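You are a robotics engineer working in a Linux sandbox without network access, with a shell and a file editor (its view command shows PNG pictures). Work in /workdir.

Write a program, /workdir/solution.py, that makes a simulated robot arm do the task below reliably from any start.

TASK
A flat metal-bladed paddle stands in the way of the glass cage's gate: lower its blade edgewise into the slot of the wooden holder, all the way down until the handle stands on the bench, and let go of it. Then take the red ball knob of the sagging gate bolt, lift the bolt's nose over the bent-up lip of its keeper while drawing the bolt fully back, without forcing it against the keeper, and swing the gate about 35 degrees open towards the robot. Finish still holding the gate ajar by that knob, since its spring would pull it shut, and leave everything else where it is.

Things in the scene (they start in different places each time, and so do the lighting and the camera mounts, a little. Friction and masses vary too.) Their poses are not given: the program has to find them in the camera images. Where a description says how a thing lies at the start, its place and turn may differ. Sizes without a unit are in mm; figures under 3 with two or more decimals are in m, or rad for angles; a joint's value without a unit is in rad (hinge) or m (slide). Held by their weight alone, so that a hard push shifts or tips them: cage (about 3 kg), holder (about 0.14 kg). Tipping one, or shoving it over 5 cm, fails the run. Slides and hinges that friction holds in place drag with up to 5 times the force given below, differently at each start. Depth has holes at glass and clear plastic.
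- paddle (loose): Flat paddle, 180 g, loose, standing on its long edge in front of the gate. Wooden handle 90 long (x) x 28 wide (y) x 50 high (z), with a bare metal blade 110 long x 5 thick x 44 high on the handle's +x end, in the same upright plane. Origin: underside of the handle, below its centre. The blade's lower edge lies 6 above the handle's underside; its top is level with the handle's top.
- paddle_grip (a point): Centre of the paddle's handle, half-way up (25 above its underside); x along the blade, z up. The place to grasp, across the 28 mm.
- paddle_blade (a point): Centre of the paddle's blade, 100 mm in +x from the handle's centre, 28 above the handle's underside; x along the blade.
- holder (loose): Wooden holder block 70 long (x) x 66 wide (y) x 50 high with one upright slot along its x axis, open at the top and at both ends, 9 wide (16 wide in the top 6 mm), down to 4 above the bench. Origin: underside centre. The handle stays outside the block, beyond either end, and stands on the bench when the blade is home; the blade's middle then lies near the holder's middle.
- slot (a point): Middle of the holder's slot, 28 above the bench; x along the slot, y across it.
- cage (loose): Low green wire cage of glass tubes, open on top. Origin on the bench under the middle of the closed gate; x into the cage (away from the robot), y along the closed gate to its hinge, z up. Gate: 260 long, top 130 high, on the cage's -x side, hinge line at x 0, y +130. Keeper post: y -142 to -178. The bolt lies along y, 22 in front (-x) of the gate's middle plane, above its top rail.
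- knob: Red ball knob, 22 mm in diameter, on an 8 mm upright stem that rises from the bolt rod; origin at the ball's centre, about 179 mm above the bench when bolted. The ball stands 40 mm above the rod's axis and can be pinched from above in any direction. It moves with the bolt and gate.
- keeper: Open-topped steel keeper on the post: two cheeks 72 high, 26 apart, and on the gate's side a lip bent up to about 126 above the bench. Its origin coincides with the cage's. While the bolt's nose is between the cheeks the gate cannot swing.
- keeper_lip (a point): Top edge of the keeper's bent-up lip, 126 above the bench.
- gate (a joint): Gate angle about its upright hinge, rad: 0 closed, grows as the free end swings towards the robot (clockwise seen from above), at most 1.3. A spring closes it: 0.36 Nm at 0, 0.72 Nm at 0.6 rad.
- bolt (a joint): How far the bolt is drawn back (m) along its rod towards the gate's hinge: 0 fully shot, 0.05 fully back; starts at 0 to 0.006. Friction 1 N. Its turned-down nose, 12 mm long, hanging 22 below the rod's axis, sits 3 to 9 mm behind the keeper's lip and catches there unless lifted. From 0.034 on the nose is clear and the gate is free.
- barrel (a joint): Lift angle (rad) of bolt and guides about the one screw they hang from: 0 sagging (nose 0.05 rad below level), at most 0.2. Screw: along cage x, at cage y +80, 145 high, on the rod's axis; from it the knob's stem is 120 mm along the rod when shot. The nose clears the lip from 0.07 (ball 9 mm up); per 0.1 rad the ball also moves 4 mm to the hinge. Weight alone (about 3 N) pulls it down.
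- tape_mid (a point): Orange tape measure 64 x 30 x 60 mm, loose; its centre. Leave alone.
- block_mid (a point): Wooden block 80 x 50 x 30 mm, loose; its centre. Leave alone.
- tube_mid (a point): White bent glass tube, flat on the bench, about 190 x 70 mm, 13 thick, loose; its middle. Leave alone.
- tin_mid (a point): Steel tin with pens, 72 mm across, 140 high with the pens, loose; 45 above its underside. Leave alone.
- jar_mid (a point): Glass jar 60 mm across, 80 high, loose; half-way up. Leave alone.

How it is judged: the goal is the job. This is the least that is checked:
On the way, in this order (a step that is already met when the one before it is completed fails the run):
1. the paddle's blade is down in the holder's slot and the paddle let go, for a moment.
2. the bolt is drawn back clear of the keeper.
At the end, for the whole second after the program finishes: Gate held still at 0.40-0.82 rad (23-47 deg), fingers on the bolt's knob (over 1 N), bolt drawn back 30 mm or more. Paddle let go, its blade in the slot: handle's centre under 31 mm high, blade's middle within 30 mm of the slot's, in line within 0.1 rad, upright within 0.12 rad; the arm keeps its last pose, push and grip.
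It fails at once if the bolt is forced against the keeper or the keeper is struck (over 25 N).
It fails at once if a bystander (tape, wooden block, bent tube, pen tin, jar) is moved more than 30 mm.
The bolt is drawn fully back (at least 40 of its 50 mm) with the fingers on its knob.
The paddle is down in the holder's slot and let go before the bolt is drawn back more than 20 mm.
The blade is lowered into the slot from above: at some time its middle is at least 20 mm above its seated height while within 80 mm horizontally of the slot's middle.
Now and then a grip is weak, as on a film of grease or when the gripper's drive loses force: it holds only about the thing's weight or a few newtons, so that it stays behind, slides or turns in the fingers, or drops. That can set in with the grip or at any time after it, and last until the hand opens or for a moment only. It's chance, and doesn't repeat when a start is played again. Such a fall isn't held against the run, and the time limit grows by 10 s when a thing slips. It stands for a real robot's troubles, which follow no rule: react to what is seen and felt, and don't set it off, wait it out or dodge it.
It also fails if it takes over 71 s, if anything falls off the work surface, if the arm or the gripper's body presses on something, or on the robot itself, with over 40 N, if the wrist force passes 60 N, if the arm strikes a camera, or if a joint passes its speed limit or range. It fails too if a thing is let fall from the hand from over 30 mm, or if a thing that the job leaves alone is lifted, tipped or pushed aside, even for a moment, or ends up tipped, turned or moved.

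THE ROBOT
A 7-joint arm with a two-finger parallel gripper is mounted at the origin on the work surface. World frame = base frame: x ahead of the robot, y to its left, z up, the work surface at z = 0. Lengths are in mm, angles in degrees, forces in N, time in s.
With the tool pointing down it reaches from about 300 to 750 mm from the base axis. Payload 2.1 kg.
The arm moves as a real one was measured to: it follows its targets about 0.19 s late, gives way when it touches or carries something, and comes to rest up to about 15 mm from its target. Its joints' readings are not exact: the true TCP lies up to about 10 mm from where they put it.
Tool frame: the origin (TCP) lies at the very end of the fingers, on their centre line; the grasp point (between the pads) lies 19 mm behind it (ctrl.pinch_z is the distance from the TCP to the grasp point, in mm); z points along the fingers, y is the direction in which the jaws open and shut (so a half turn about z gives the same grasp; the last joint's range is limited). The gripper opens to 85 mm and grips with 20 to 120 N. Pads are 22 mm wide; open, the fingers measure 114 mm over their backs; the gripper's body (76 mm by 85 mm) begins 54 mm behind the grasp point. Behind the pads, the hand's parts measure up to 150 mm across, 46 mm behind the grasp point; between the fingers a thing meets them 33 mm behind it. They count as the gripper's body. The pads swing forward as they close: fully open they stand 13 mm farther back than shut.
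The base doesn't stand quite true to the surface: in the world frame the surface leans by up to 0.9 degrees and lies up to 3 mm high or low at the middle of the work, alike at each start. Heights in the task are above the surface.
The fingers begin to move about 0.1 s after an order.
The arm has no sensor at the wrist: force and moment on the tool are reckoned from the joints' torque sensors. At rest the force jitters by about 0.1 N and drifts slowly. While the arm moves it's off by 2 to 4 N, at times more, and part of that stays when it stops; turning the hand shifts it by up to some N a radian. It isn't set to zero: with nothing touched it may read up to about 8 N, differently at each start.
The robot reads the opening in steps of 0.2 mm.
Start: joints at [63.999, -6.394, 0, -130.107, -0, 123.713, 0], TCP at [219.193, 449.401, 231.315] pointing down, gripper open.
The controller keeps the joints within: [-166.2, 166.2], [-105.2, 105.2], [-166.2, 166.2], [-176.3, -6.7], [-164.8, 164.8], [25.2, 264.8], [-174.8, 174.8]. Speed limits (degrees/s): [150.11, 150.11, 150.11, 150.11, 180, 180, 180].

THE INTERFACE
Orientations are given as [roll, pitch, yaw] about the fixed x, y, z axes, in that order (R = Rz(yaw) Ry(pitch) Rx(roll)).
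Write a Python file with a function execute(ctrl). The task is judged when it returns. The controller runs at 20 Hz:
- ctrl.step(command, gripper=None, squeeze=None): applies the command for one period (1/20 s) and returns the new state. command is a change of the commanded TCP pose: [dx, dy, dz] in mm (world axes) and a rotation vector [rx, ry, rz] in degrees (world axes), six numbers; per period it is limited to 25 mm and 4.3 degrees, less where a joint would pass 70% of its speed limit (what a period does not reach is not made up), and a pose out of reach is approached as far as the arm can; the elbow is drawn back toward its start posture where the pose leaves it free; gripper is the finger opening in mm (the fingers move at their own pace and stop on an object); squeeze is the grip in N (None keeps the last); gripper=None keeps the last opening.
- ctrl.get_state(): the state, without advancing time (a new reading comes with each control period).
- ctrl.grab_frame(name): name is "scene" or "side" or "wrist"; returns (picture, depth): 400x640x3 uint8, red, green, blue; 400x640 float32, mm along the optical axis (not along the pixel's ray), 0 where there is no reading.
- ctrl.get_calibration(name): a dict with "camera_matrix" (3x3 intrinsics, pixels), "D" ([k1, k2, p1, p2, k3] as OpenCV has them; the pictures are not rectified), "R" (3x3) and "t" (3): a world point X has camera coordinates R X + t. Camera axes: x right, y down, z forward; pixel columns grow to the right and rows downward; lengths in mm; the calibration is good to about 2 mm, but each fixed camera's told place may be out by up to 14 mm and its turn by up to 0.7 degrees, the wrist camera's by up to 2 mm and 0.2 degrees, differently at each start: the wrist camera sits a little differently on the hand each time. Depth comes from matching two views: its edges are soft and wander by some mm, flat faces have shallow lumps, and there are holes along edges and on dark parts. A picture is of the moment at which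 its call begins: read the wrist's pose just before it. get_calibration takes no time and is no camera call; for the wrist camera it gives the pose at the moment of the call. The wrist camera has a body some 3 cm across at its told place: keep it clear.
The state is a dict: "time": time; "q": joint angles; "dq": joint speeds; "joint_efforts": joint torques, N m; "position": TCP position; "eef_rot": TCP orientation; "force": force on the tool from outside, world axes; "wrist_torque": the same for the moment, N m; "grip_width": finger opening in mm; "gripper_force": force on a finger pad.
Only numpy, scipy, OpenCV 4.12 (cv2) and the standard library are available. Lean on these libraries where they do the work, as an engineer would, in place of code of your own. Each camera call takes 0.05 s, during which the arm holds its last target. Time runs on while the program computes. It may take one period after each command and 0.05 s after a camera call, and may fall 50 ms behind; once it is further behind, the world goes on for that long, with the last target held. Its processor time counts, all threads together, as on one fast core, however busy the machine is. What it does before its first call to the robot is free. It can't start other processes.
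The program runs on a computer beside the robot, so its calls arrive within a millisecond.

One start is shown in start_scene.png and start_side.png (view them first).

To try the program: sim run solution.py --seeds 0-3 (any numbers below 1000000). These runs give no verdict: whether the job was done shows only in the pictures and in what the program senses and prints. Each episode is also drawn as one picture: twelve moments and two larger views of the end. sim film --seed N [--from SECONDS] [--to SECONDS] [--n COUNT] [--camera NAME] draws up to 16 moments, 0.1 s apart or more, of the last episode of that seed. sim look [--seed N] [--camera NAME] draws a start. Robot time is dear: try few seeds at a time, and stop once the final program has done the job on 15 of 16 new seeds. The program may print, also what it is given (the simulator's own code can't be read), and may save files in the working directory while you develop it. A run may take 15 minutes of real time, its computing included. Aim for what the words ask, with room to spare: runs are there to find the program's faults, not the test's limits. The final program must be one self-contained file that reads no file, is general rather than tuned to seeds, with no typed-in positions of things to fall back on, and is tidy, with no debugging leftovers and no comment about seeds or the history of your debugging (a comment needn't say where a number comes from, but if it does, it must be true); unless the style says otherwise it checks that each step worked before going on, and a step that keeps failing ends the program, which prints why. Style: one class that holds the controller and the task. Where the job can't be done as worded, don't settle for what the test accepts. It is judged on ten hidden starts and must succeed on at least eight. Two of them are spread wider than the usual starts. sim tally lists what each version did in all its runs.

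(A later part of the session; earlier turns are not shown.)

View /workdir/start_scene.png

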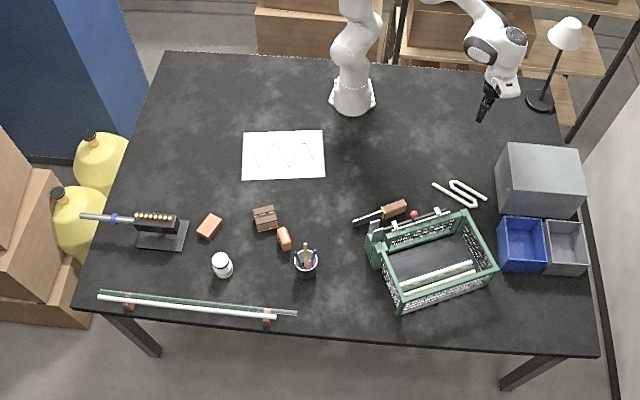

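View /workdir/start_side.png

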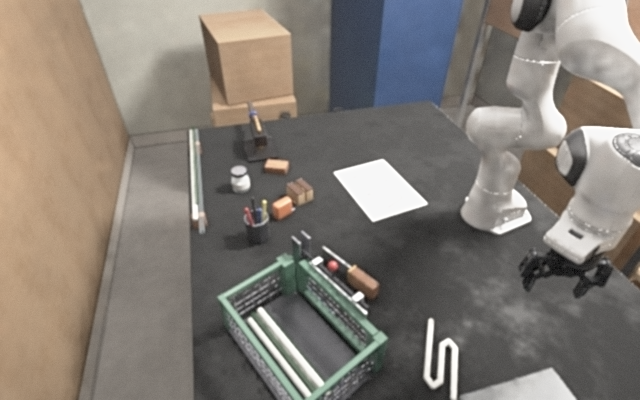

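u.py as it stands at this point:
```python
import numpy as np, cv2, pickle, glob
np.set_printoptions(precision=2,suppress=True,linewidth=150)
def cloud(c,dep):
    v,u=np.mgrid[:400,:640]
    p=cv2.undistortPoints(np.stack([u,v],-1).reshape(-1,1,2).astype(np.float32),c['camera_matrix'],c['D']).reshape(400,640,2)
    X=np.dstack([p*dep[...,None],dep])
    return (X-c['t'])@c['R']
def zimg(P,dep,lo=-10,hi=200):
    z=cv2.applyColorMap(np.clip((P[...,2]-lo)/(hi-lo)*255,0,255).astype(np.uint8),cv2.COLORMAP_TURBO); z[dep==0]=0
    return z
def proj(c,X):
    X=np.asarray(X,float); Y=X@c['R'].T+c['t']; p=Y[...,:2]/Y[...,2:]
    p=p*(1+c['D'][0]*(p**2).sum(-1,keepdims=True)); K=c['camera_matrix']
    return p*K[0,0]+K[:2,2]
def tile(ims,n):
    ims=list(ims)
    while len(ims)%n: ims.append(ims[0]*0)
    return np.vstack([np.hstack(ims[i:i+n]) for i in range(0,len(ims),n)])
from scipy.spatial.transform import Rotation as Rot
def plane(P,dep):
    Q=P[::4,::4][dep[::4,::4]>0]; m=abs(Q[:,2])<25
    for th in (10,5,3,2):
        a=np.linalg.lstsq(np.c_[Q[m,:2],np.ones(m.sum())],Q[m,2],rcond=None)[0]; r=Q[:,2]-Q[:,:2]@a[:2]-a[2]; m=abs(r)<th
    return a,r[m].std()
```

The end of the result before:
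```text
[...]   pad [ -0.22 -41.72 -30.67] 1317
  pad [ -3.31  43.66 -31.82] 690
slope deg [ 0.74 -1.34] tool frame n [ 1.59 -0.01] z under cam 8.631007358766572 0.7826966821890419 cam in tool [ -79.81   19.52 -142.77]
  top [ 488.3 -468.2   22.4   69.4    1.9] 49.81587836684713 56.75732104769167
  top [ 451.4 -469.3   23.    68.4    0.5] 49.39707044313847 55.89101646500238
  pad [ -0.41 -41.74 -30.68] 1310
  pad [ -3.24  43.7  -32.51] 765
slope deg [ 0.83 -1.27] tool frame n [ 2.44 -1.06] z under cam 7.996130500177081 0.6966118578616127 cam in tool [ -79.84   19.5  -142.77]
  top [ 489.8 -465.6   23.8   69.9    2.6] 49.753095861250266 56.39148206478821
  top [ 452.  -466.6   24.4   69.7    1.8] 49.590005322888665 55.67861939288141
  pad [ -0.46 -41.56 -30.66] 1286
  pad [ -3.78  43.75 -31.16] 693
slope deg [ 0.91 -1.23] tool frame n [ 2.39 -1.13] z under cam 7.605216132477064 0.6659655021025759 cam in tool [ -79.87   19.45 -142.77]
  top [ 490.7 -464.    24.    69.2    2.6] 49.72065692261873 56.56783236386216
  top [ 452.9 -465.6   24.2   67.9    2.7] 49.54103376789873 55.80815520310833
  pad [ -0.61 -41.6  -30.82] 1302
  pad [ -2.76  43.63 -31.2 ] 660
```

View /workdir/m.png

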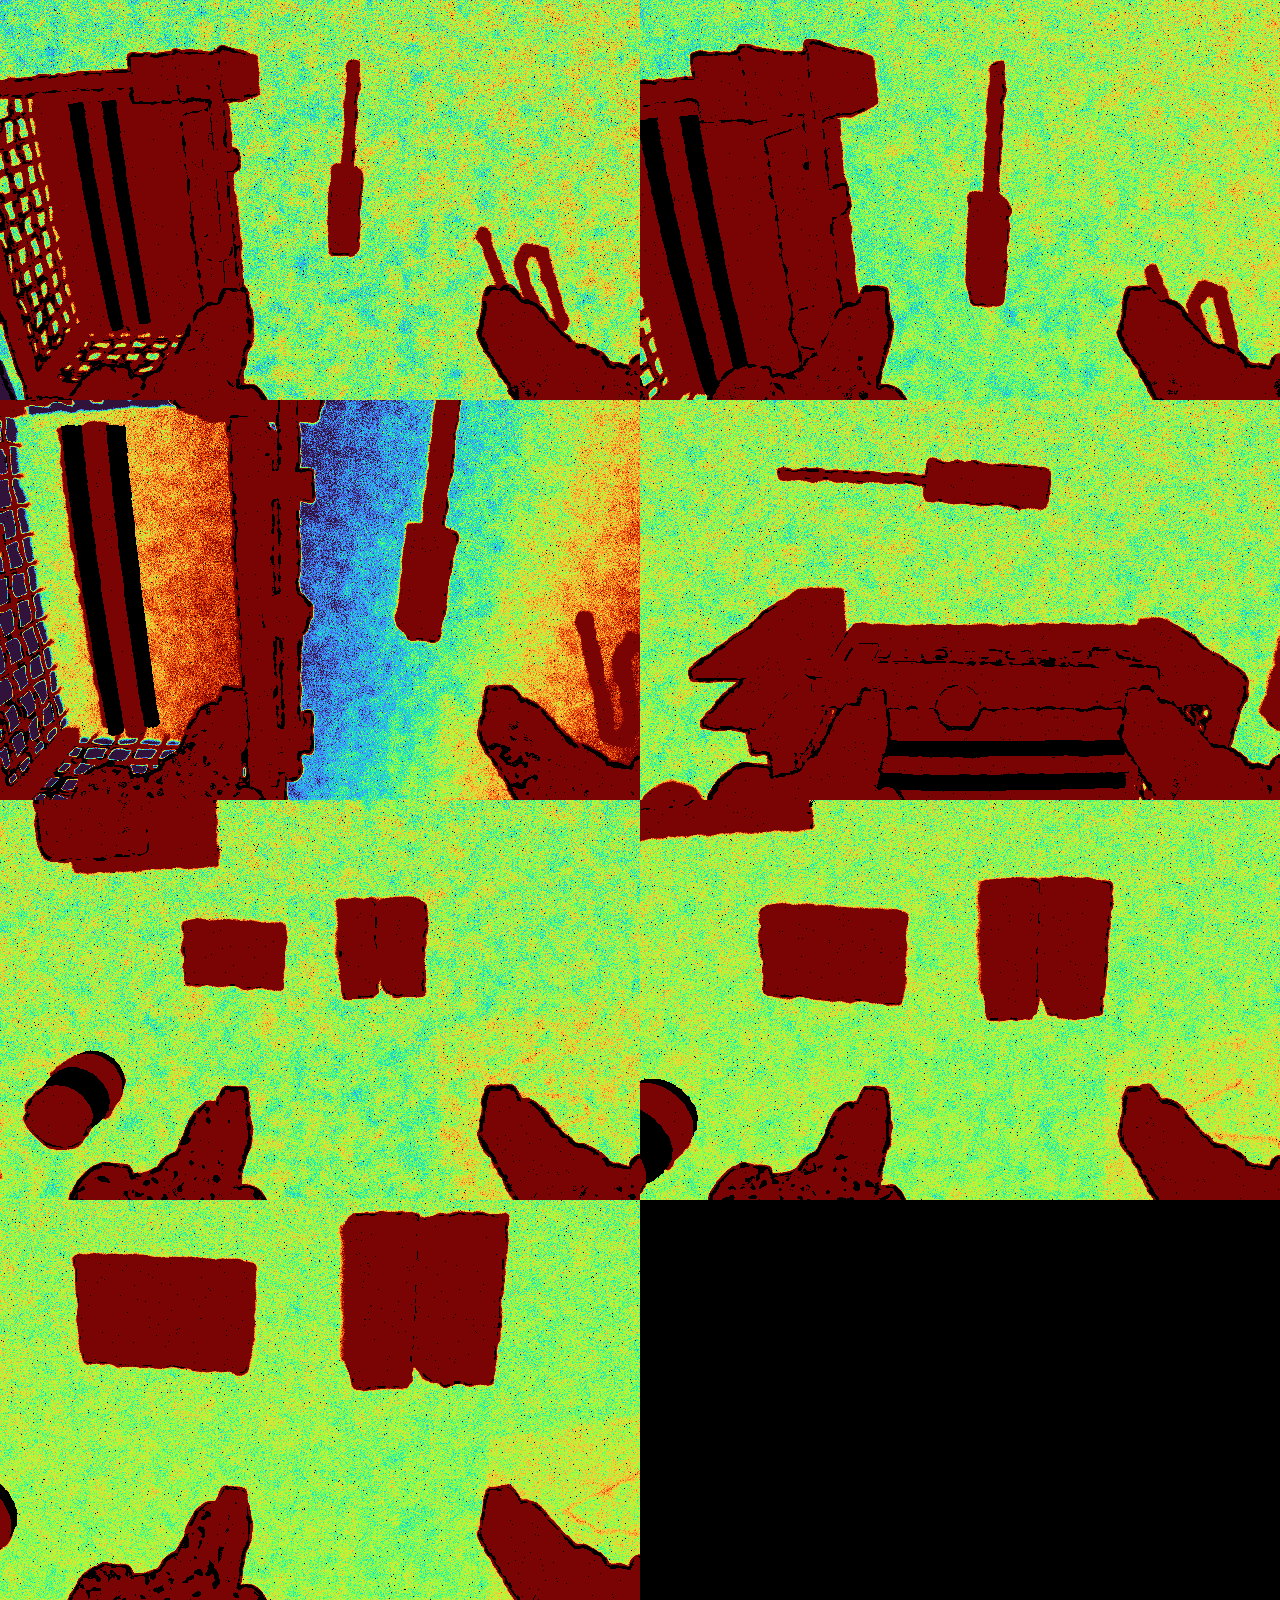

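```bash
cd /workdir; python3 -c "
from u import *
out,log=pickle.load(open('d/p1.pkl','rb'))
ims=[]
for i in (0,1,3):
    c,im,dep,s=out[i]
    P=cloud(c,dep); a,sd=plane(P,dep); n=np.r_[-a[:2],1]; n/=np.linalg.norm(n)
    R=Rot.align_vectors([n],[[0,0,1]])[0].as_matrix(); Q=(P-[0,0,a[2]])@R; C=(-c['R'].T@c['t']-[0,0,a[2]])@R
    f=im.astype(int); red=(f[...,0]>1.4*f[...,1])&(Q[...,2]>170)&(dep>0)&(f[...,0]>80)
    k=np.median(Q[red],0); k+=7.8*(k-C)/np.linalg.norm(k-C); print(k)
    Q=(Q-[k[0],k[1],0])@Rot.from_euler('z',2.5,degrees=True).as_matrix()+[-22,-39,0]
    ok=(dep>0)&(Q[...,2]<205); q=Q[ok]; col=im[...,::-1][ok]; zc=zimg(Q,dep,100,195)[ok]; o=np.argsort(q[:,2])
    A=np.zeros((400,900,3),np.uint8);B=A.copy()
    for j in o:
        p=(int((q[j,1]+200)*2.4),int((q[j,0]+90)*2.4))
        if 0<=p[1]<400: cv2.circle(A,p,2,col[j].tolist(),-1);cv2.circle(B,p,2,zc[j].tolist(),-1)
    for I in (A,B):
      for y in range(-200,180,20):
        for x in range(-80,80,20): cv2.circle(I,(int((y+200)*2.4),int((x+90)*2.4)),3 if x==0 and y%100==0 else 1,(255,0,255),-1)
    ims+=[A,B]
    m=(q[:,1]<-130)&(q[:,2]>150); print(np.percentile(q[m,2],[50,90,99]))
cv2.imwrite('m.png',tile(ims,2))
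"
```

View /workdir/m.png

```text
[580.92 204.39 177.7 ]
[168.42 176.28 177.58]
[579.03 206.2  178.86]
[168.64 176.95 178.05]
[578.59 205.91 178.58]
[166.75 176.65 177.89]
```

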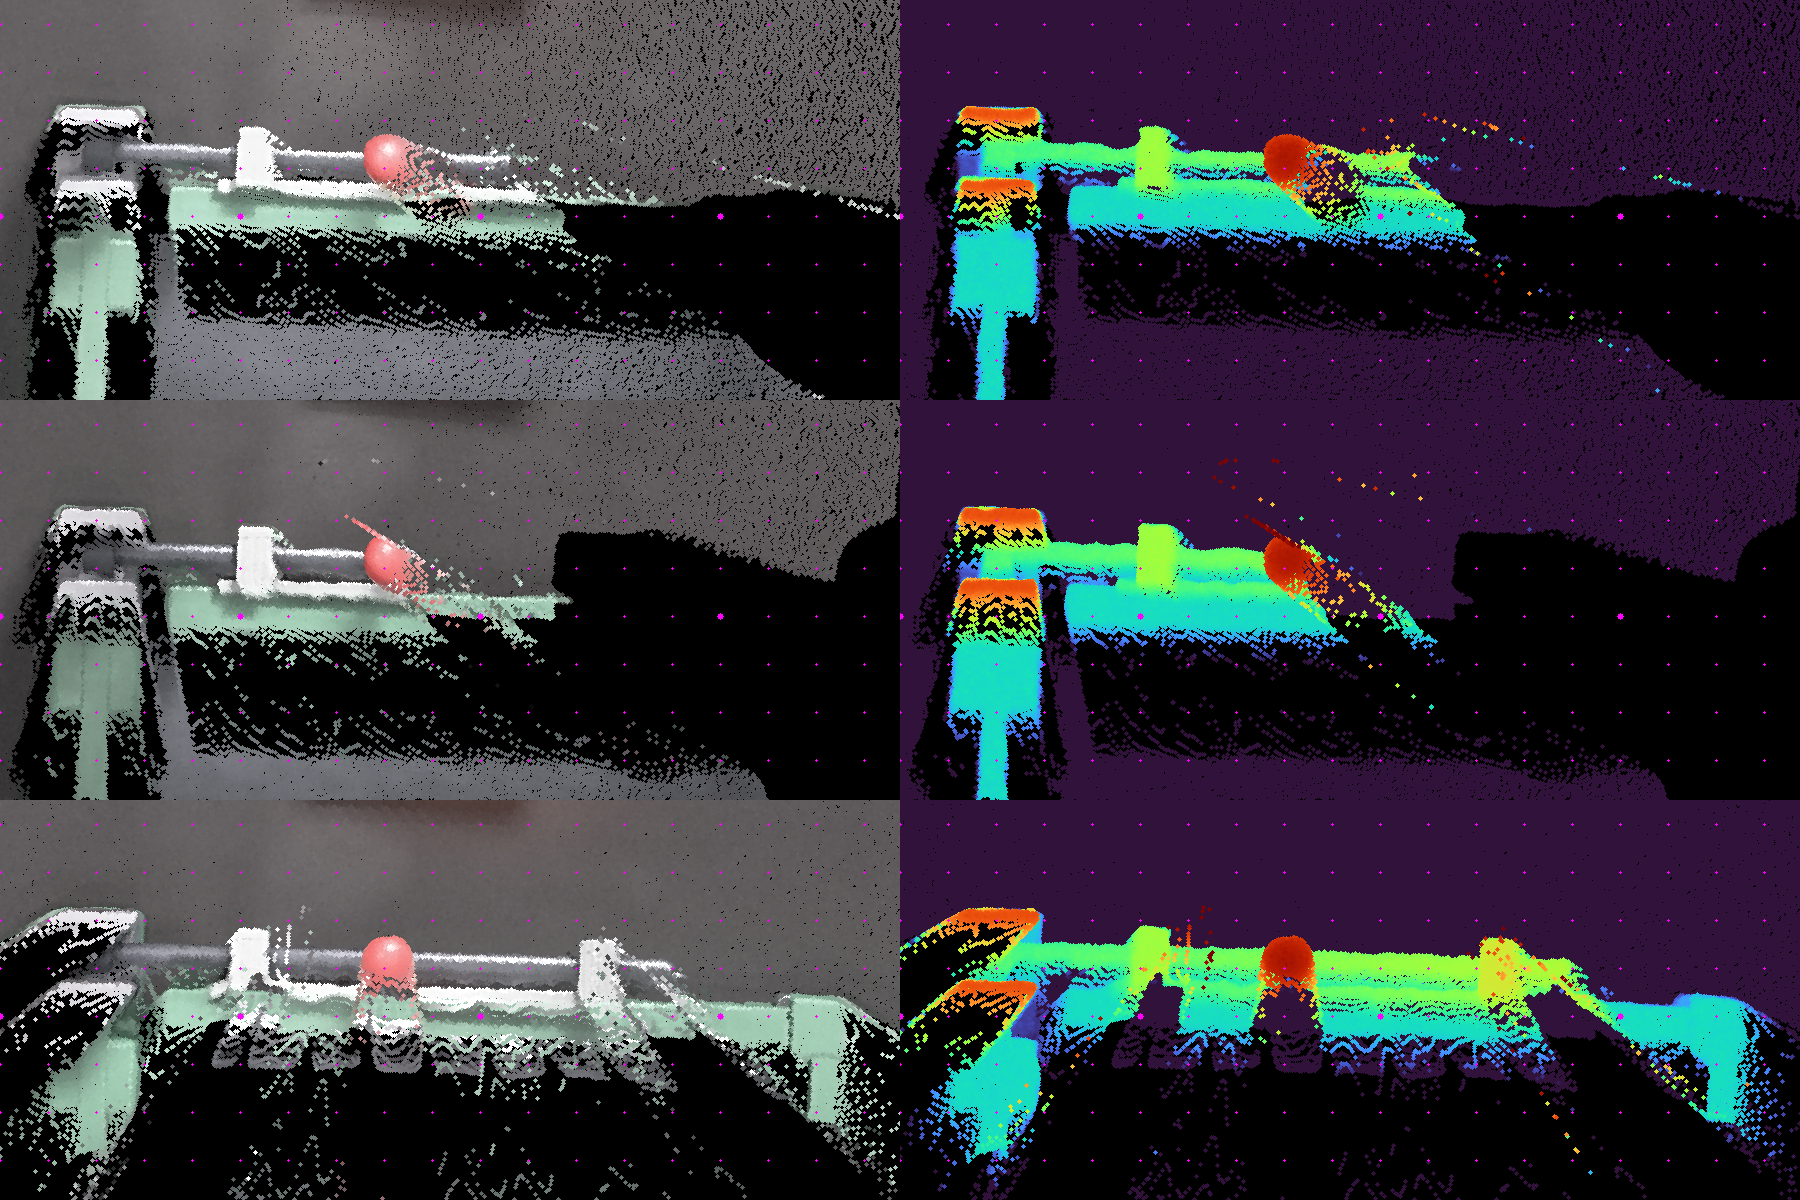

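```bash
cd /workdir; cat > solution.py <<'E'
"""Stow the paddle in its holder, draw the gate's bolt and hold the gate ajar.

Lengths are in mm, angles in radians, poses are 4x4 matrices. The scene camera only says
where to look; all that is touched is measured with the wrist camera, relative to the
bench as it shows in the same picture. A step that goes wrong raises RuntimeError.
"""
from collections import deque
from types import SimpleNamespace

import cv2
import numpy as np
from numpy.linalg import inv, norm
from scipy import ndimage, optimize, special
from scipy.spatial.transform import Rotation

PERIOD = 0.05
LAG_STEPS = 4                       # periods by which the arm trails its targets
TRIM_GAIN = 0.14
TRIM_LIMIT = np.array([18, 18, 18, 0.06, 0.06, 0.06])
WRIST_RANGE = np.radians(166)
REACH = (320, 750)

# Top faces, as rectangles (x from, x to, y from, y to) in the thing's own frame.
PADDLE = SimpleNamespace(height=50, rects=np.array([[-45, 45, -14, 14], [40, 155, -2.5, 2.5]]))
HOLDER = SimpleNamespace(height=50, rects=np.array([[-35, 35, 8, 33], [-35, 35, -33, -8]]))
CAGE = SimpleNamespace(height=130, rects=np.array([[-10, 10, -130, 130], [12, 44, -178, -142],
                                                   [40, 200, -168, -156]]))
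BLADE_MIDDLE = 100
GRIP_AHEAD = 18                     # from the handle's centre towards the centre of mass
GRIP_HEIGHT = 28
CARRY_GAP = 14
HOVER = 54                          # handle's height with the blade just above the holder

BALL_RADIUS = 11
HINGE_Y = 130
SCREW = np.array([-22.0, 80.0, 145.0])
STEM_ALONG, STEM_UP, SAG = 120, 40, 0.05
BOLT_TRAVEL = 50
BARREL_CLEAR, BARREL_LIFTED, BARREL_EASED = 0.07, 0.13, 0.07
GATE_GOAL = np.radians(35)

DOWN = np.diag([1.0, -1.0, -1.0, 1.0])


def pose(x=0.0, y=0.0, z=0.0, yaw=0.0):
    c, s = np.cos(yaw), np.sin(yaw)
    return np.array([[c, -s, 0, x], [s, c, 0, y], [0, 0, 1, z], [0, 0, 0, 1]])


def rigid(rotation, position):
    frame = np.eye(4)
    frame[:3, :3], frame[:3, 3] = rotation, position
    return frame


def apply(frame, points):
    return points @ frame[:3, :3].T + frame[:3, 3]


def yaw_of(frame):
    return np.arctan2(frame[1, 0], frame[0, 0])


def wrap(angle):
    return (angle + np.pi) % (2 * np.pi) - np.pi


def difference(goal, start):
    """Shift and rotation vector, in world axes, that take start to goal."""
    turn = Rotation.from_matrix(goal[:3, :3] @ start[:3, :3].T).as_rotvec()
    return np.r_[goal[:3, 3] - start[:3, 3], turn]


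def displaced(frame, change):
    turn = Rotation.from_rotvec(change[3:]).as_matrix()
    return rigid(turn @ frame[:3, :3], frame[:3, 3] + change[:3])


def plane_frame(slope_x, slope_y, height):
    """Frame whose xy plane is z = slope_x x + slope_y y + height."""
    turn, _ = Rotation.align_vectors([[-slope_x, -slope_y, 1]], [[0, 0, 1]])
    return rigid(turn.as_matrix(), [0, 0, height])


def fit_bench(points, tolerance):
    design = np.c_[points[:, :2], np.ones(len(points))]
    plane = np.zeros(3)
    for band in np.geomspace(35, tolerance, 5):
        near = abs(points[:, 2] - design @ plane) < band
        if near.sum() < 100:
            raise RuntimeError("the bench is not in view")
        plane = np.linalg.lstsq(design[near], points[near, 2], rcond=None)[0]
    return plane_frame(*plane)


def blobs(mask, least):
    """Masks of the connected patches of at least that many pixels, largest first."""
    _, labels, stats, _ = cv2.connectedComponentsWithStats(mask.astype(np.uint8))
    areas = stats[1:, cv2.CC_STAT_AREA]
    return [labels == i + 1 for i in np.argsort(-areas) if areas[i] >= least]


def morph(mask, operation, size):
    return cv2.morphologyEx(mask.astype(np.uint8), operation, np.ones((size, size), np.uint8)) > 0


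def outline_distance(rects, xy, place=(0, 0, 0)):
    """Distance of points outside (+) or inside (-) rectangles placed at (x, y, yaw)."""
    c, s = np.cos(place[2]), np.sin(place[2])
    dx, dy = xy[:, 0] - place[0], xy[:, 1] - place[1]
    x, y = c * dx + s * dy, c * dy - s * dx
    return np.min([np.maximum(np.maximum(x0 - x, x - x1), np.maximum(y0 - y, y - y1))
                   for x0, x1, y0, y1 in rects], axis=0)


def cut(view, base, height):
    """Where the rays cross a plane above base, and which end on it or get that far."""
    points = apply(inv(base), view.points)
    eye = apply(inv(base), view.eye)
    rays = points - eye
    xy = eye[:2] + rays[..., :2] * (height - eye[2]) / np.minimum(rays[..., 2:], -1)
    reached = view.valid & (points[..., 2] < height + 3.5)
    return SimpleNamespace(base=base, xy=xy, reached=reached,
                           top=reached & (points[..., 2] > height - 3.5))


def fit_top(section, shape, guess, bands=(10, 5)):
    """Refine the pose of a thing by its top face; returns it and the overlap (0 to 1)."""
    local = inv(section.base) @ guess
    place = np.array([local[0, 3], local[1, 3], yaw_of(local), 0.0])
    xy, top = section.xy[section.reached], section.top[section.reached]
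    close = outline_distance(shape.rects, xy, place) < 3 * bands[0]
    xy, top = xy[close], top[close]
    for band in bands:
        near = np.flatnonzero(abs(outline_distance(shape.rects, xy, place)) < band)
        near = near[::1 + len(near) // 3000]
        if top[near].sum() < 30:
            return guess, 0.0

        def mismatch(p):            # p[3] takes up what soft depth edges shave off a face
            distance = outline_distance(shape.rects, xy[near], p) + p[3]
            return np.r_[special.expit(-7 * distance / band) - top[near], p[3]]
        place = optimize.least_squares(mismatch, place, x_scale=[1, 1, 0.02, 1],
                                       ftol=1e-4, max_nfev=20).x
    distance = outline_distance(shape.rects, xy, place)
    inside, seen = distance < 0, top & (distance < 5)
    overlap = (inside & seen).sum() / max((inside | seen).sum(), 1)
    return section.base @ pose(place[0], place[1], 0, place[2]), overlap


def find_standing(view, shape):
    """Pose of a thing standing anywhere in a wrist view, or None."""
    section = cut(view, view.bench, shape.height)
    x0, x1, y0, y1 = shape.rects.T
    areas = (x1 - x0) * (y1 - y0)
    middle = np.average((x0 + x1) / 2, weights=areas)
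    pixel = (apply(inv(view.bench), view.eye)[2] - shape.height) / view.focal
    expected = areas.sum() / pixel ** 2
    best, best_overlap = None, 0.7
    for patch in blobs(morph(section.top, cv2.MORPH_CLOSE, int(24 / pixel) | 1), expected / 2):
        xy = section.xy[patch & section.top].astype(np.float32)
        if not 0.5 < len(xy) / expected < 4:
            continue
        angle = np.radians(cv2.minAreaRect(xy)[2])
        for quarter in range(4):
            guess = view.bench @ pose(*xy.mean(0), 0, angle + quarter * np.pi / 2) @ pose(-middle)
            found, overlap = fit_top(section, shape, guess)
            if overlap > best_overlap:
                best, best_overlap = found, overlap
    return best


def find_ball(view, expected, within):
    """Centre of the red ball near where it is expected, or None."""
    r, g, b = np.moveaxis(view.picture.astype(np.int16), -1, 0)
    red = (r - g > 25) & (r > 1.3 * g) & (abs(g - b) < 0.3 * (r - g))
    for patch in blobs(red, 25):
        points = view.points[morph(patch, cv2.MORPH_ERODE, 3) & view.valid]
        points = points[norm(points - expected, axis=1) < within + BALL_RADIUS]
        if len(points) < 15:
            continue
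        front = np.median(points, axis=0)
        start = front + 0.8 * BALL_RADIUS * (front - view.eye) / norm(front - view.eye)
        fit = optimize.least_squares(lambda c: norm(points - c, axis=1) - BALL_RADIUS, start,
                                     loss="cauchy", f_scale=0.7, ftol=1e-4)
        if np.median(abs(fit.fun)) < 1.5:
            return fit.x
    return None


def knob_frame(gate, bolt, barrel):
    """Frame at the ball's centre with the gate's axes, in the cage's frame."""
    c, s = np.cos(barrel - SAG), np.sin(barrel - SAG)
    along = STEM_ALONG - bolt
    ball = SCREW + [0, STEM_UP * s - along * c - HINGE_Y, along * s + STEM_UP * c]
    return pose(y=HINGE_Y, yaw=-gate) @ pose(*ball)


def knob_joints(ball):
    """Gate, bolt and barrel for a ball's centre given in the cage's frame."""
    x, y, up = ball[0], ball[1] - HINGE_Y, ball[2] - SCREW[2]
    from_hinge = np.sqrt(x ** 2 + y ** 2 - SCREW[0] ** 2)
    gate = np.arctan2(-x, -y) - np.arctan2(-SCREW[0], from_hinge)
    from_screw = from_hinge - (HINGE_Y - SCREW[1])
    along = np.sqrt(from_screw ** 2 + up ** 2 - STEM_UP ** 2)
    barrel = np.arctan2(up, from_screw) - np.arctan2(STEM_UP, along) + SAG
    return np.array([gate, STEM_ALONG - along, barrel])


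class GateTask:
    def __init__(self, ctrl):
        self.ctrl = ctrl
        self.state = ctrl.get_state()
        self.command = self.hand
        self.targets = deque([self.hand] * LAG_STEPS, maxlen=LAG_STEPS)
        self.forces = deque([self.state["force"]], maxlen=3)
        self.trim = np.zeros(6)     # added to the targets to make up for friction and sag
        self.rays = {}
        self.obstacles = np.empty((0, 3))
        # The hand on the paddle, turned so that its camera looks down on the blade.
        self.grip = pose(GRIP_AHEAD, 0, GRIP_HEIGHT - ctrl.pinch_z, np.pi) @ DOWN
        self.cage = self.paddle = self.holder = None
        self.paddle_in_hand = self.ball_in_hand = None

    # Motion

    @property
    def hand(self):
        turn = Rotation.from_euler("xyz", self.state["eef_rot"], degrees=True)
        return rigid(turn.as_matrix(), self.state["position"])

    @property
    def target(self):
        return self.targets[-1]

    @property
    def force(self):
        return np.mean(self.forces, axis=0)

    def step(self, target, gain=TRIM_GAIN, **fingers):
        """Advance one period; while the arm goes slowly, trim away its error."""
        if norm(target[:3, 3] - self.targets[0][:3, 3]) < 16:
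            error = difference(self.targets[0], self.hand)
            self.trim = np.clip(self.trim + gain * error, -TRIM_LIMIT, TRIM_LIMIT)
        else:
            self.trim *= 0.95
        self.targets.append(target)
        command = displaced(target, self.trim)
        change = difference(command, self.command)
        self.command = command
        self.state = self.ctrl.step(np.r_[change[:3], np.degrees(change[3:])], **fingers)
        self.forces.append(self.state["force"])

    def follow(self, path, seconds, watch=None, guard=20, gain=TRIM_GAIN):
        """Run along path(0 to 1), calling watch now and then; stop at a force over guard."""
        rest = self.force
        count = max(int(seconds / PERIOD), 6)
        for i in range(1, count + 1):
            u = i / count
            self.step(path(u * u * (3 - 2 * u)), gain)
            if norm(self.force - rest) > guard:
                self.give_way()
                raise RuntimeError("the hand met an unexpected force")
            if watch and i % 5 == 0:
                watch()

    def move(self, goal, speed=250, **options):
        start = self.target
        change = difference(goal, start)
        swing = wrap(yaw_of(goal) - yaw_of(start))
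        if abs(self.wrist_angle(goal) - self.wrist_angle(start) + swing) > np.pi:
            change[3:] *= 1 - 2 * np.pi / norm(change[3:])      # the short way is out of range
        seconds = 0.25 + max(norm(change[:3]) / speed, norm(change[3:]) / 0.9)
        self.follow(lambda u: displaced(start, u * change), seconds, **options)

    def give_way(self):
        """Take the targets back to where the hand is."""
        self.trim *= 0.5
        start, change = self.target, difference(self.hand, self.target)
        for u in (1 / 3, 2 / 3, 1):
            self.step(displaced(start, u * change), gain=0)

    def hold(self, seconds, gain=TRIM_GAIN):
        for _ in range(round(seconds / PERIOD)):
            self.step(self.target, gain)

    def settle(self, tolerance, seconds=1.5):
        """Wait, for at most that long, until the hand stays near its target."""
        calm = 0
        for _ in range(round(seconds / PERIOD)):
            self.step(self.target)
            error = difference(self.target, self.hand)
            calm = calm + 1 if max(norm(error[:3]), 100 * norm(error[3:])) < tolerance else 0
            if calm == 3:
                return

    def set_fingers(self, opening, squeeze=None):
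        """Order an opening, wait until the fingers stand and return where they do."""
        widths = []
        for _ in range(40):
            self.step(self.target, gain=0, gripper=opening, squeeze=squeeze)
            widths.append(self.state["grip_width"])
            if len(widths) > 6 and np.ptp(widths[-4:]) < 0.3:
                break
        return widths[-1]

    def rise(self, height):
        self.move(pose(z=max(height - self.target[2, 3], 0)) @ self.target, guard=40)

    @staticmethod
    def wrist_angle(hand):
        """About where the last joint stands for a hand pointing down."""
        return wrap(np.arctan2(hand[1, 3], hand[0, 3]) - yaw_of(hand))

    # Seeing

    def capture(self, camera="wrist", stride=2):
        calibration = self.ctrl.get_calibration(camera)
        self.state = self.ctrl.get_state()
        picture, depth = self.ctrl.grab_frame(camera)
        if camera not in self.rays:
            pixels = np.dstack(np.indices(depth.shape, dtype=np.float32)[::-1])
            flat = cv2.undistortPoints(pixels.reshape(-1, 1, 2), calibration["camera_matrix"],
                                       calibration["D"])
            self.rays[camera] = np.dstack([flat.reshape(pixels.shape), np.ones_like(depth)])
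        frame = inv(rigid(calibration["R"], calibration["t"]))
        depth = depth[::stride, ::stride]
        points = apply(frame, self.rays[camera][::stride, ::stride] * depth[..., None])
        return SimpleNamespace(picture=picture[::stride, ::stride], points=points, valid=depth > 0,
                               eye=frame[:3, 3], hand=self.hand,
                               focal=calibration["camera_matrix"][0, 0] / stride)

    def look(self, stride=2):
        """A wrist view together with the bench in it; the cage's raised floor is left out."""
        view = self.capture(stride=stride)
        points = view.points[view.valid]
        points = points[::1 + len(points) // 4000]
        x, y, _ = apply(inv(self.cage), points).T
        view.bench = fit_bench(points[(x < -40) | (abs(y) > 220)], 2)
        return view

    def glance(self):
        """Place the cage roughly and list likely places of the holder, by the scene camera."""
        view = self.capture("scene", stride=1)
        distance = norm(view.points[..., :2], axis=-1)
        around = view.valid & (view.points[..., 0] > 150) & (distance < 1000)
        points = apply(inv(fit_bench(view.points[around][::10], 10)), view.points)
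        height = points[..., 2]
        hue, saturation, _ = cv2.split(cv2.cvtColor(view.picture, cv2.COLOR_RGB2HSV))

        green = around & (hue > 50) & (hue < 90) & (saturation > 35) & (abs(height - 120) < 30)
        patches = blobs(morph(green, cv2.MORPH_DILATE, 9), 1000)
        if not patches:
            raise RuntimeError("the cage is not in view")
        rim = points[patches[0] & morph(green, cv2.MORPH_OPEN, 2)]
        centre, size, angle = cv2.minAreaRect(rim[:, :2].astype(np.float32))
        yaw = np.radians(angle) + (np.pi / 2 if size[0] > size[1] else 0)
        if np.dot(centre, [np.cos(yaw), np.sin(yaw)]) < 0:
            yaw += np.pi
        self.cage = pose(*centre, 0, yaw) @ pose(20 - min(size) / 2, 12)

        wood = (around & (distance < REACH[1] + 100) & ((hue < 25) | (hue > 170))
                & (saturation > 25) & (height > 15) & (height < 75))
        places = []
        for patch in blobs(morph(morph(wood, cv2.MORPH_CLOSE, 3), cv2.MORPH_OPEN, 3), 80):
            top = np.percentile(height[patch], 80)
            xy = points[patch & (height > top - 15)][:, :2].astype(np.float32)
            centre, size, _ = cv2.minAreaRect(xy)
            misfit = 2 * abs(top - HOLDER.height) + abs(np.array(size) - 68).sum()
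            places.append((misfit, centre))
        return [centre for _, centre in sorted(places)]

    def note_obstacles(self):
        """Add what stands on the bench below the hand to the list of obstacles."""
        view = self.look(stride=4)
        fingers = view.valid & (apply(inv(view.hand), view.points)[..., 2] < 10)
        points = view.points[view.valid & ~morph(fingers, cv2.MORPH_DILATE, 9)]
        points[:, 2] = apply(inv(view.bench), points)[:, 2]
        self.obstacles = np.vstack([self.obstacles, points[points[:, 2] > 8]])

    def locate_holder(self):
        for x, y in self.glance()[:3]:
            for above in (self.cage @ pose(-130, 0, 300, np.pi / 2), pose(x - 20, y, 240, np.pi / 2)):
                self.move(above @ DOWN, speed=280, watch=self.note_obstacles)
            self.hold(0.3)
            self.holder = find_standing(self.look(), HOLDER)
            if self.holder is not None:
                return
        raise RuntimeError("the holder was not found")

    def locate_paddle(self):
        """Look where the paddle was last known to be, at first before the gate."""
        place = self.cage @ pose(-130, -20, 0, -np.pi / 2) if self.paddle is None else self.paddle
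        level = pose(*place[:2, 3], 0, yaw_of(place))
        for height in (240, 380):
            self.move(level @ pose(20, 0, height, np.pi) @ DOWN, speed=280)
            self.hold(0.3)
            found = find_standing(self.look(), PADDLE)
            if found is not None:
                self.paddle = found
                apart = outline_distance(PADDLE.rects, apply(inv(found), self.obstacles))
                self.obstacles = self.obstacles[(apart > 35) | (self.obstacles[:, 2] > 60)]
                return
        raise RuntimeError("the paddle was not found standing on its edge")

    def measure_held_paddle(self, view):
        """The paddle's pose relative to the hand, or None if it is not level in the fingers."""
        nominal = view.hand @ inv(self.grip)
        x, y, z = apply(inv(nominal), view.points[view.valid]).T
        ridge = (abs(y) < 9) & (abs(z - PADDLE.height) < 20)
        stations = np.arange(GRIP_AHEAD - 5, GRIP_AHEAD + 85, 5)
        slices = [z[ridge][abs(x[ridge] - station) < 2.5] for station in stations]
        crest = np.array([(station, np.median(s[s > np.percentile(s, 90) - 2]))
                          for station, s in zip(stations, slices) if len(s) > 5], np.float32)
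        if len(crest) < 6:
            return None
        dx, dz, x0, z0 = cv2.fitLine(crest, cv2.DIST_HUBER, 0.5, 0.01, 0.001).ravel()
        base = nominal @ plane_frame(dz / dx, 0, z0 - x0 * dz / dx) @ pose(z=-PADDLE.height)
        return inv(view.hand) @ base

    def watch_paddle(self):
        """Raise if the paddle has slid, turned or dropped."""
        view = self.capture(stride=4)
        held = self.measure_held_paddle(view)
        if held is not None and self.state["grip_width"] > 22:
            self.paddle = view.hand @ held
            shift = inv(self.paddle_in_hand) @ held
            if abs(shift[2, 3]) < 4 and abs(shift[2, 0]) < 0.06:
                return
        raise RuntimeError("the paddle slipped in the fingers")

    # The paddle

    def clear_height(self, place):
        """Height at which paddle and hand just pass over the obstacles at (x, y, yaw)."""
        parts = (([-45, 45, -14, 14], 0), ([45, 155, -3, 3], 6),
                 ([GRIP_AHEAD - 15, GRIP_AHEAD + 15, -40, 40], 6),
                 ([GRIP_AHEAD - 40, GRIP_AHEAD + 40, -65, 65], 55))
        height = 0
        for rect, underside in parts:
            below = outline_distance([rect], self.obstacles, place) < 12
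            height = max(height, self.obstacles[below, 2].max(initial=0) - underside)
        return height

    def choose_seat(self):
        """Turn the holder's frame so that the handle goes to its -x end, the handier one."""
        def cost(holder):
            seat = holder @ pose(-BLADE_MIDDLE)
            hand = seat @ self.grip
            room = [[-45, 45, -14, 14], [GRIP_AHEAD - 20, GRIP_AHEAD + 20, -45, 45], [145, 155, -3, 3]]
            crowding = (outline_distance(room, apply(inv(seat), self.obstacles)) < 3).sum()
            beyond = (abs(self.wrist_angle(hand)) > WRIST_RANGE
                      or not REACH[0] < norm(hand[:2, 3]) < REACH[1])
            return 1000 * beyond + crowding / 5 + abs(wrap(yaw_of(seat) - yaw_of(self.paddle)))
        self.holder = min((self.holder, self.holder @ pose(yaw=np.pi)), key=cost)

    def plan_carry(self):
        """A path for the paddle, close over the bench, round or over the obstacles."""
        highest_first = self.obstacles[np.argsort(-self.obstacles[:, 2])]
        cells = np.round(highest_first[:, :2] / 6) @ [1, 1000]
        self.obstacles = highest_first[np.unique(cells, return_index=True)[1]]
        self.choose_seat()
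        start, end = self.paddle, self.holder @ pose(-BLADE_MIDDLE)
        a, b = start[:2, 3], end[:2, 3]
        swing = wrap(yaw_of(end) - yaw_of(start))
        if abs(self.wrist_angle(end @ self.grip) - self.wrist_angle(start @ self.grip) + swing) > np.pi:
            swing -= 2 * np.pi * np.sign(swing)
        u = np.linspace(0, 1, 50)
        routes = []
        for bulge in (0, 40, 80, 120):
            xy = a + np.outer(u, b - a) - np.outer(4 * bulge * u * (1 - u), (a + b) / norm(a + b))
            if bulge and norm(xy, axis=1).min() < REACH[0]:
                continue
            yaw = yaw_of(start) + swing * u
            z = np.array([self.clear_height(place) for place in np.c_[xy, yaw]])
            z = ndimage.uniform_filter1d(ndimage.maximum_filter1d(z + float(CARRY_GAP), 5), 3)
            routes.append((z.mean() + bulge / 40, np.c_[xy, z, yaw]))
        route = min(routes, key=lambda entry: entry[0])[1]
        length = np.r_[0, np.cumsum(norm(np.diff(route, axis=0) * [1, 1, 2, 220], axis=1))]
        benches = [frame @ inv(pose(*row[:2], 0, row[3]))
                   for frame, row in ((start, route[0]), (end, route[-1]))]

        def path(share):
            x, y, z, yaw, blend = (np.interp(share * length[-1], length, c) for c in (*route.T, u))
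            near, far = (bench @ pose(x, y, z, yaw) for bench in benches)
            return displaced(near, blend * difference(far, near)) @ self.grip
        return path, length[-1]

    def grasp_paddle(self):
        self.step(self.target, gripper=60)
        self.move(self.paddle @ pose(z=190) @ self.grip)
        self.move(self.paddle @ pose(z=60) @ self.grip, speed=200)
        self.hold(0.3)
        view = self.look()
        self.paddle, overlap = fit_top(cut(view, view.bench, PADDLE.height), PADDLE, self.paddle)
        if overlap < 0.6:
            raise RuntimeError("the paddle is not below the hand")
        self.move(self.paddle @ self.grip, speed=70, guard=15)
        self.settle(1.2)
        width = self.set_fingers(0, squeeze=80)
        self.paddle_in_hand = self.measure_held_paddle(self.capture(stride=4))
        if abs(width - 28) > 4 or self.paddle_in_hand is None:
            raise RuntimeError("the fingers missed the paddle's handle")

    def sight_slot(self):
        """Measure blade and slot in one picture, so that the camera's errors cancel."""
        view = self.look()
        held = self.measure_held_paddle(view)
        if held is None:
            raise RuntimeError("the paddle slipped in the fingers")
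        paddle, paddle_overlap = fit_top(cut(view, view.hand @ held, PADDLE.height), PADDLE,
                                         view.hand @ held)
        holder, holder_overlap = fit_top(cut(view, view.bench, HOLDER.height), HOLDER, self.holder)
        if min(paddle_overlap, holder_overlap) < 0.6:
            raise RuntimeError("blade and slot are not both in view")
        self.holder = holder
        return inv(paddle) @ view.hand

    def insert_paddle(self):
        self.watch_paddle()
        grip = self.sight_slot()
        self.move(self.holder @ pose(-BLADE_MIDDLE, 0, HOVER) @ grip, speed=60)
        self.settle(1.0)
        grip = self.sight_slot()
        seat = self.holder @ pose(-BLADE_MIDDLE)
        self.move(seat @ pose(z=HOVER - 6) @ grip, speed=30)
        self.settle(0.6)
        self.move(seat @ pose(z=3) @ grip, speed=28, guard=9, watch=self.watch_paddle)
        rest = self.force
        for height in np.arange(3, -6, -0.4):
            self.step(seat @ pose(z=height) @ grip)
            if self.force[2] - rest[2] > 4:
                return
        raise RuntimeError("the handle did not come down on the bench")

    def let_go_of_paddle(self):
        self.set_fingers(52)
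        self.move(self.target @ pose(z=-60), speed=150)

    def paddle_is_seated(self):
        seat = self.holder @ pose(-BLADE_MIDDLE)
        self.move(seat @ pose(30, 0, 130) @ self.grip)
        self.hold(0.2)
        view = self.look()
        section = cut(view, view.bench, HOLDER.height)
        holder, holder_overlap = fit_top(section, HOLDER, self.holder)
        paddle, paddle_overlap = fit_top(section, PADDLE, seat)
        blade = inv(holder) @ paddle @ pose(BLADE_MIDDLE)
        return (min(holder_overlap, paddle_overlap) > 0.65 and abs(blade[0, 3]) < 22
                and abs(blade[1, 3]) < 4 and abs(yaw_of(blade)) < 0.08)

    def stow_paddle(self):
        self.locate_paddle()
        path, length = self.plan_carry()
        self.grasp_paddle()
        self.move(path(0), speed=60, watch=self.watch_paddle)
        self.follow(path, 0.3 + length / 190, watch=self.watch_paddle, guard=14)
        self.hold(0.3)
        self.insert_paddle()
        self.let_go_of_paddle()
        if not self.paddle_is_seated():
            raise RuntimeError("the paddle is not seated in the slot")

    # The bolt and the gate

    def hand_at_knob(self, joints):
        """The jaws close across the gate, so that a pad bears the spring's pull."""
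        return (self.cage @ knob_frame(*joints) @ pose(yaw=np.pi / 2) @ DOWN
                @ pose(*-self.ball_in_hand))

    def joints(self):
        return knob_joints(apply(inv(self.cage) @ self.hand, self.ball_in_hand))

    def locate_cage(self):
        shot = knob_frame(0, 3, 0)
        self.rise(240)
        self.step(self.target, gripper=85)
        self.move(self.cage @ shot @ pose(-15, 0, 90, np.pi / 2) @ DOWN, speed=280)
        self.hold(0.3)
        view = self.look()
        ball = find_ball(view, (self.cage @ shot)[:3, 3], 80)
        if ball is None:
            raise RuntimeError("the knob was not found")
        x, y, _ = apply(inv(view.bench), ball)
        guess = view.bench @ pose(x, y, shot[2, 3], yaw_of(self.cage)) @ inv(shot)
        cage, overlap = fit_top(cut(view, view.bench, CAGE.height), CAGE, guess, (20, 10, 5))
        if overlap < 0.6 or norm(apply(inv(cage @ shot), ball)) > 10:
            raise RuntimeError("the gate was not found by the knob")
        self.cage = cage

    def grasp_knob(self):
        ball = find_ball(self.capture(), (self.cage @ knob_frame(0, 25, 0))[:3, 3], 60)
        if ball is None:
            raise RuntimeError("the knob was not found")
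        joints = knob_joints(apply(inv(self.cage), ball))
        joints[0] = joints[2] = 0
        self.ball_in_hand = np.array([0, 0, -self.ctrl.pinch_z])
        self.step(self.target, gripper=48)
        for height in (35, 0):
            self.move(pose(z=height) @ self.hand_at_knob(joints), speed=80, guard=12)
            self.settle(2 + height)
            ball = find_ball(self.capture(), ball, 12)
            if ball is None:
                raise RuntimeError("the knob is not below the hand")
            self.cage = pose(*ball - (self.cage @ knob_frame(*joints))[:3, 3]) @ self.cage
        self.move(self.hand_at_knob(joints))
        self.settle(1.0)
        if abs(self.set_fingers(0, squeeze=50) - 2 * BALL_RADIUS) > 4:
            raise RuntimeError("the fingers missed the knob")
        self.ball_in_hand = apply(inv(self.hand), ball)

    def watch_knob(self):
        view = self.capture()
        ball = find_ball(view, apply(view.hand, self.ball_in_hand), 30)
        if ball is None or norm(apply(inv(view.hand), ball) - self.ball_in_hand) > 5:
            raise RuntimeError("the knob slipped in the fingers")

    def guide_knob(self, start, end, seconds, guard=16):
        start, end = np.array(start), np.array(end)
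        self.follow(lambda u: self.hand_at_knob(start + u * (end - start)), seconds,
                    watch=self.watch_knob, guard=guard)

    def open_gate(self):
        self.grasp_knob()
        gate, bolt, barrel = self.joints()
        self.guide_knob((gate, bolt, barrel), (0.005, bolt, BARREL_LIFTED), 1.0)
        self.settle(1.5, 0.6)
        if self.joints()[2] < BARREL_CLEAR + 0.025:
            raise RuntimeError("the bolt's nose did not rise over the lip")
        self.guide_knob((0.005, bolt, BARREL_LIFTED), (0.005, BOLT_TRAVEL, BARREL_LIFTED), 2.0)
        self.hold(0.5)
        if self.joints()[1] < BOLT_TRAVEL - 5:
            raise RuntimeError("the bolt did not come fully back")
        self.guide_knob((0.005, BOLT_TRAVEL, BARREL_LIFTED), (GATE_GOAL, BOLT_TRAVEL - 2, BARREL_EASED), 2.5, 25)
        self.hold(0.5)
        self.hold(0.5, gain=0)
        self.watch_knob()

    def run(self):
        try:
            self.locate_holder()
            self.stow_paddle()
            self.locate_cage()
            self.open_gate()
        except RuntimeError as error:
            print(f"Stopped: {error}")


def execute(ctrl):
    GateTask(ctrl).run()
E
cat > dev_tail.py <<'E'

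import pickle as _pk, time as _tm, sys as _sys, traceback as _tb
class _Rec:
    def __init__(s,c): s.c=c; s.pinch_z=c.pinch_z; s.log=[]; s.frames=[]; s.task=None
    def get_state(s): return s.c.get_state()
    def get_calibration(s,n): return s.c.get_calibration(n)
    def tag(s):
        f=_sys._getframe(2); o=[]
        while f and f.f_code.co_name!='run': o.append(f.f_code.co_name); f=f.f_back
        return '/'.join(x for x in o[::-1] if x not in('w','step','attempt'))
    def grab_frame(s,n):
        c=s.c.get_calibration(n); st=s.c.get_state(); r=s.c.grab_frame(n); s.frames.append((c,*r,st,s.tag())); return r
    def step(s,cmd,**k):
        st=s.c.step(cmd,**k); t=s.task; s.log.append((st,t.target,t.trim.copy(),s.tag(),t.cage,t.holder,t.ball_in_hand)); return st
def _fmt(r):
    if isinstance(r,np.ndarray) and r.shape==(4,4): return str(np.r_[r[:3,3],Rotation.from_matrix(r[:3,:3]).as_euler('xyz',degrees=True)])
    if isinstance(r,(tuple,list)): return '('+', '.join(_fmt(x) for x in r)+')'
    if isinstance(r,float): return '%.2f'%r
    return '' if r is None or callable(r) else str(r)
def execute(ctrl):
    np.set_printoptions(precision=2,suppress=True,linewidth=170)
    rec=_Rec(ctrl); t=GateTask(rec); rec.task=t; ev=[]
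    def wrapf(f,n):
        def w(*a,**k):
            r=f(*a,**k); ev.append('%.2f %s %s'%(ctrl.get_state()['time'],n,_fmt(r))); return r
        return w
    g=globals(); old={n:g[n] for n in ('fit_top','find_standing','find_ball')}
    for n in old: g[n]=wrapf(old[n],n)
    for n in 'glance locate_holder locate_paddle plan_carry grasp_paddle sight_slot insert_paddle paddle_is_seated locate_cage grasp_knob joints measure_held_paddle set_fingers open_gate'.split():
        if hasattr(t,n): setattr(t,n,wrapf(getattr(t,n),n))
    if '_inject' in g: _inject(t,rec)
    try: t.run()
    except Exception: print(_tb.format_exc())
    finally:
        g.update(old)
        name='/workdir/d/r%08d'%(_tm.time()*1000%1e8)
        print(name, 'end',t.state['time'], t.joints() if t.ball_in_hand is not None else '')
        open(name+'.txt','w').write('\n'.join(ev)+'\n'); _pk.dump((rec.log,rec.frames),open(name+'.pkl','wb'))
E
cat > t_glance.py <<'E'
from u import *
import solution as S
class F:
    pinch_z=18.7
    def __init__(s,o): s.o=o
    def get_state(s): return s.o['scene'][3]
    def get_calibration(s,n): return s.o[n][0]
    def grab_frame(s,n): return s.o[n][1:3]
for f in sorted(glob.glob('d/p0*')):
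    t=S.GateTask(F(pickle.load(open(f,'rb')))); p=t.glance(); print(t.cage[:2,3],np.degrees(S.yaw_of(t.cage)).round(1),np.round(p).tolist())
E
python3 t_glance.py; df -h /workdir | tail -1
```

```text
[843.73 -34.15] 61.1 [[994.0, -94.0], [975.0, -252.0], [895.0, 94.0], [911.0, -259.0]]
[957.62 -56.32] 95.3 [[626.0, -424.0], [1074.0, -85.0], [998.0, -99.0], [910.0, 36.0], [861.0, -178.0]]
[816.8   -4.68] 55.8 [[530.0, -545.0], [1063.0, -59.0], [1036.0, -124.0], [926.0, 85.0], [966.0, -230.0]]
[902.85 -59.24] 76.2 [[996.0, -107.0], [969.0, -235.0], [919.0, 144.0], [890.0, -131.0]]
[832.63  12.73] 64.9 [[993.0, -72.0], [978.0, -202.0], [919.0, -130.0], [890.0, 90.0]]
[813.05  -5.19] 64.1 [[1065.0, -59.0], [1032.0, -131.0], [964.0, -247.0], [866.0, 66.0], [838.0, -161.0]]
[ 933.16 -107.18] 68.2 [[1018.0, -67.0], [975.0, -238.0], [894.0, 57.0], [928.0, -247.0]]
[903.99  86.25] 81.0 [[1001.0, -97.0], [1005.0, -34.0], [943.0, -154.0], [931.0, -211.0], [878.0, 174.0]]
[815.69 -63.33] 58.2 [[1013.0, -135.0], [934.0, 42.0], [996.0, -253.0], [886.0, -165.0]]
[ 907.07 -113.84] 69.1 [[1016.0, -91.0], [937.0, 43.0], [953.0, -181.0], [897.0, -122.0]]
[876.97 -43.16] 69.6 [[593.0, -417.0], [1013.0, -92.0], [915.0, 74.0], [862.0, -200.0]]
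[820.76 -18.86] 63.6 [[978.0, -119.0], [973.0, -231.0], [885.0, 157.0], [883.0, -196.0]]
/dev/vda        252G  2.0G   80G   3% /
```

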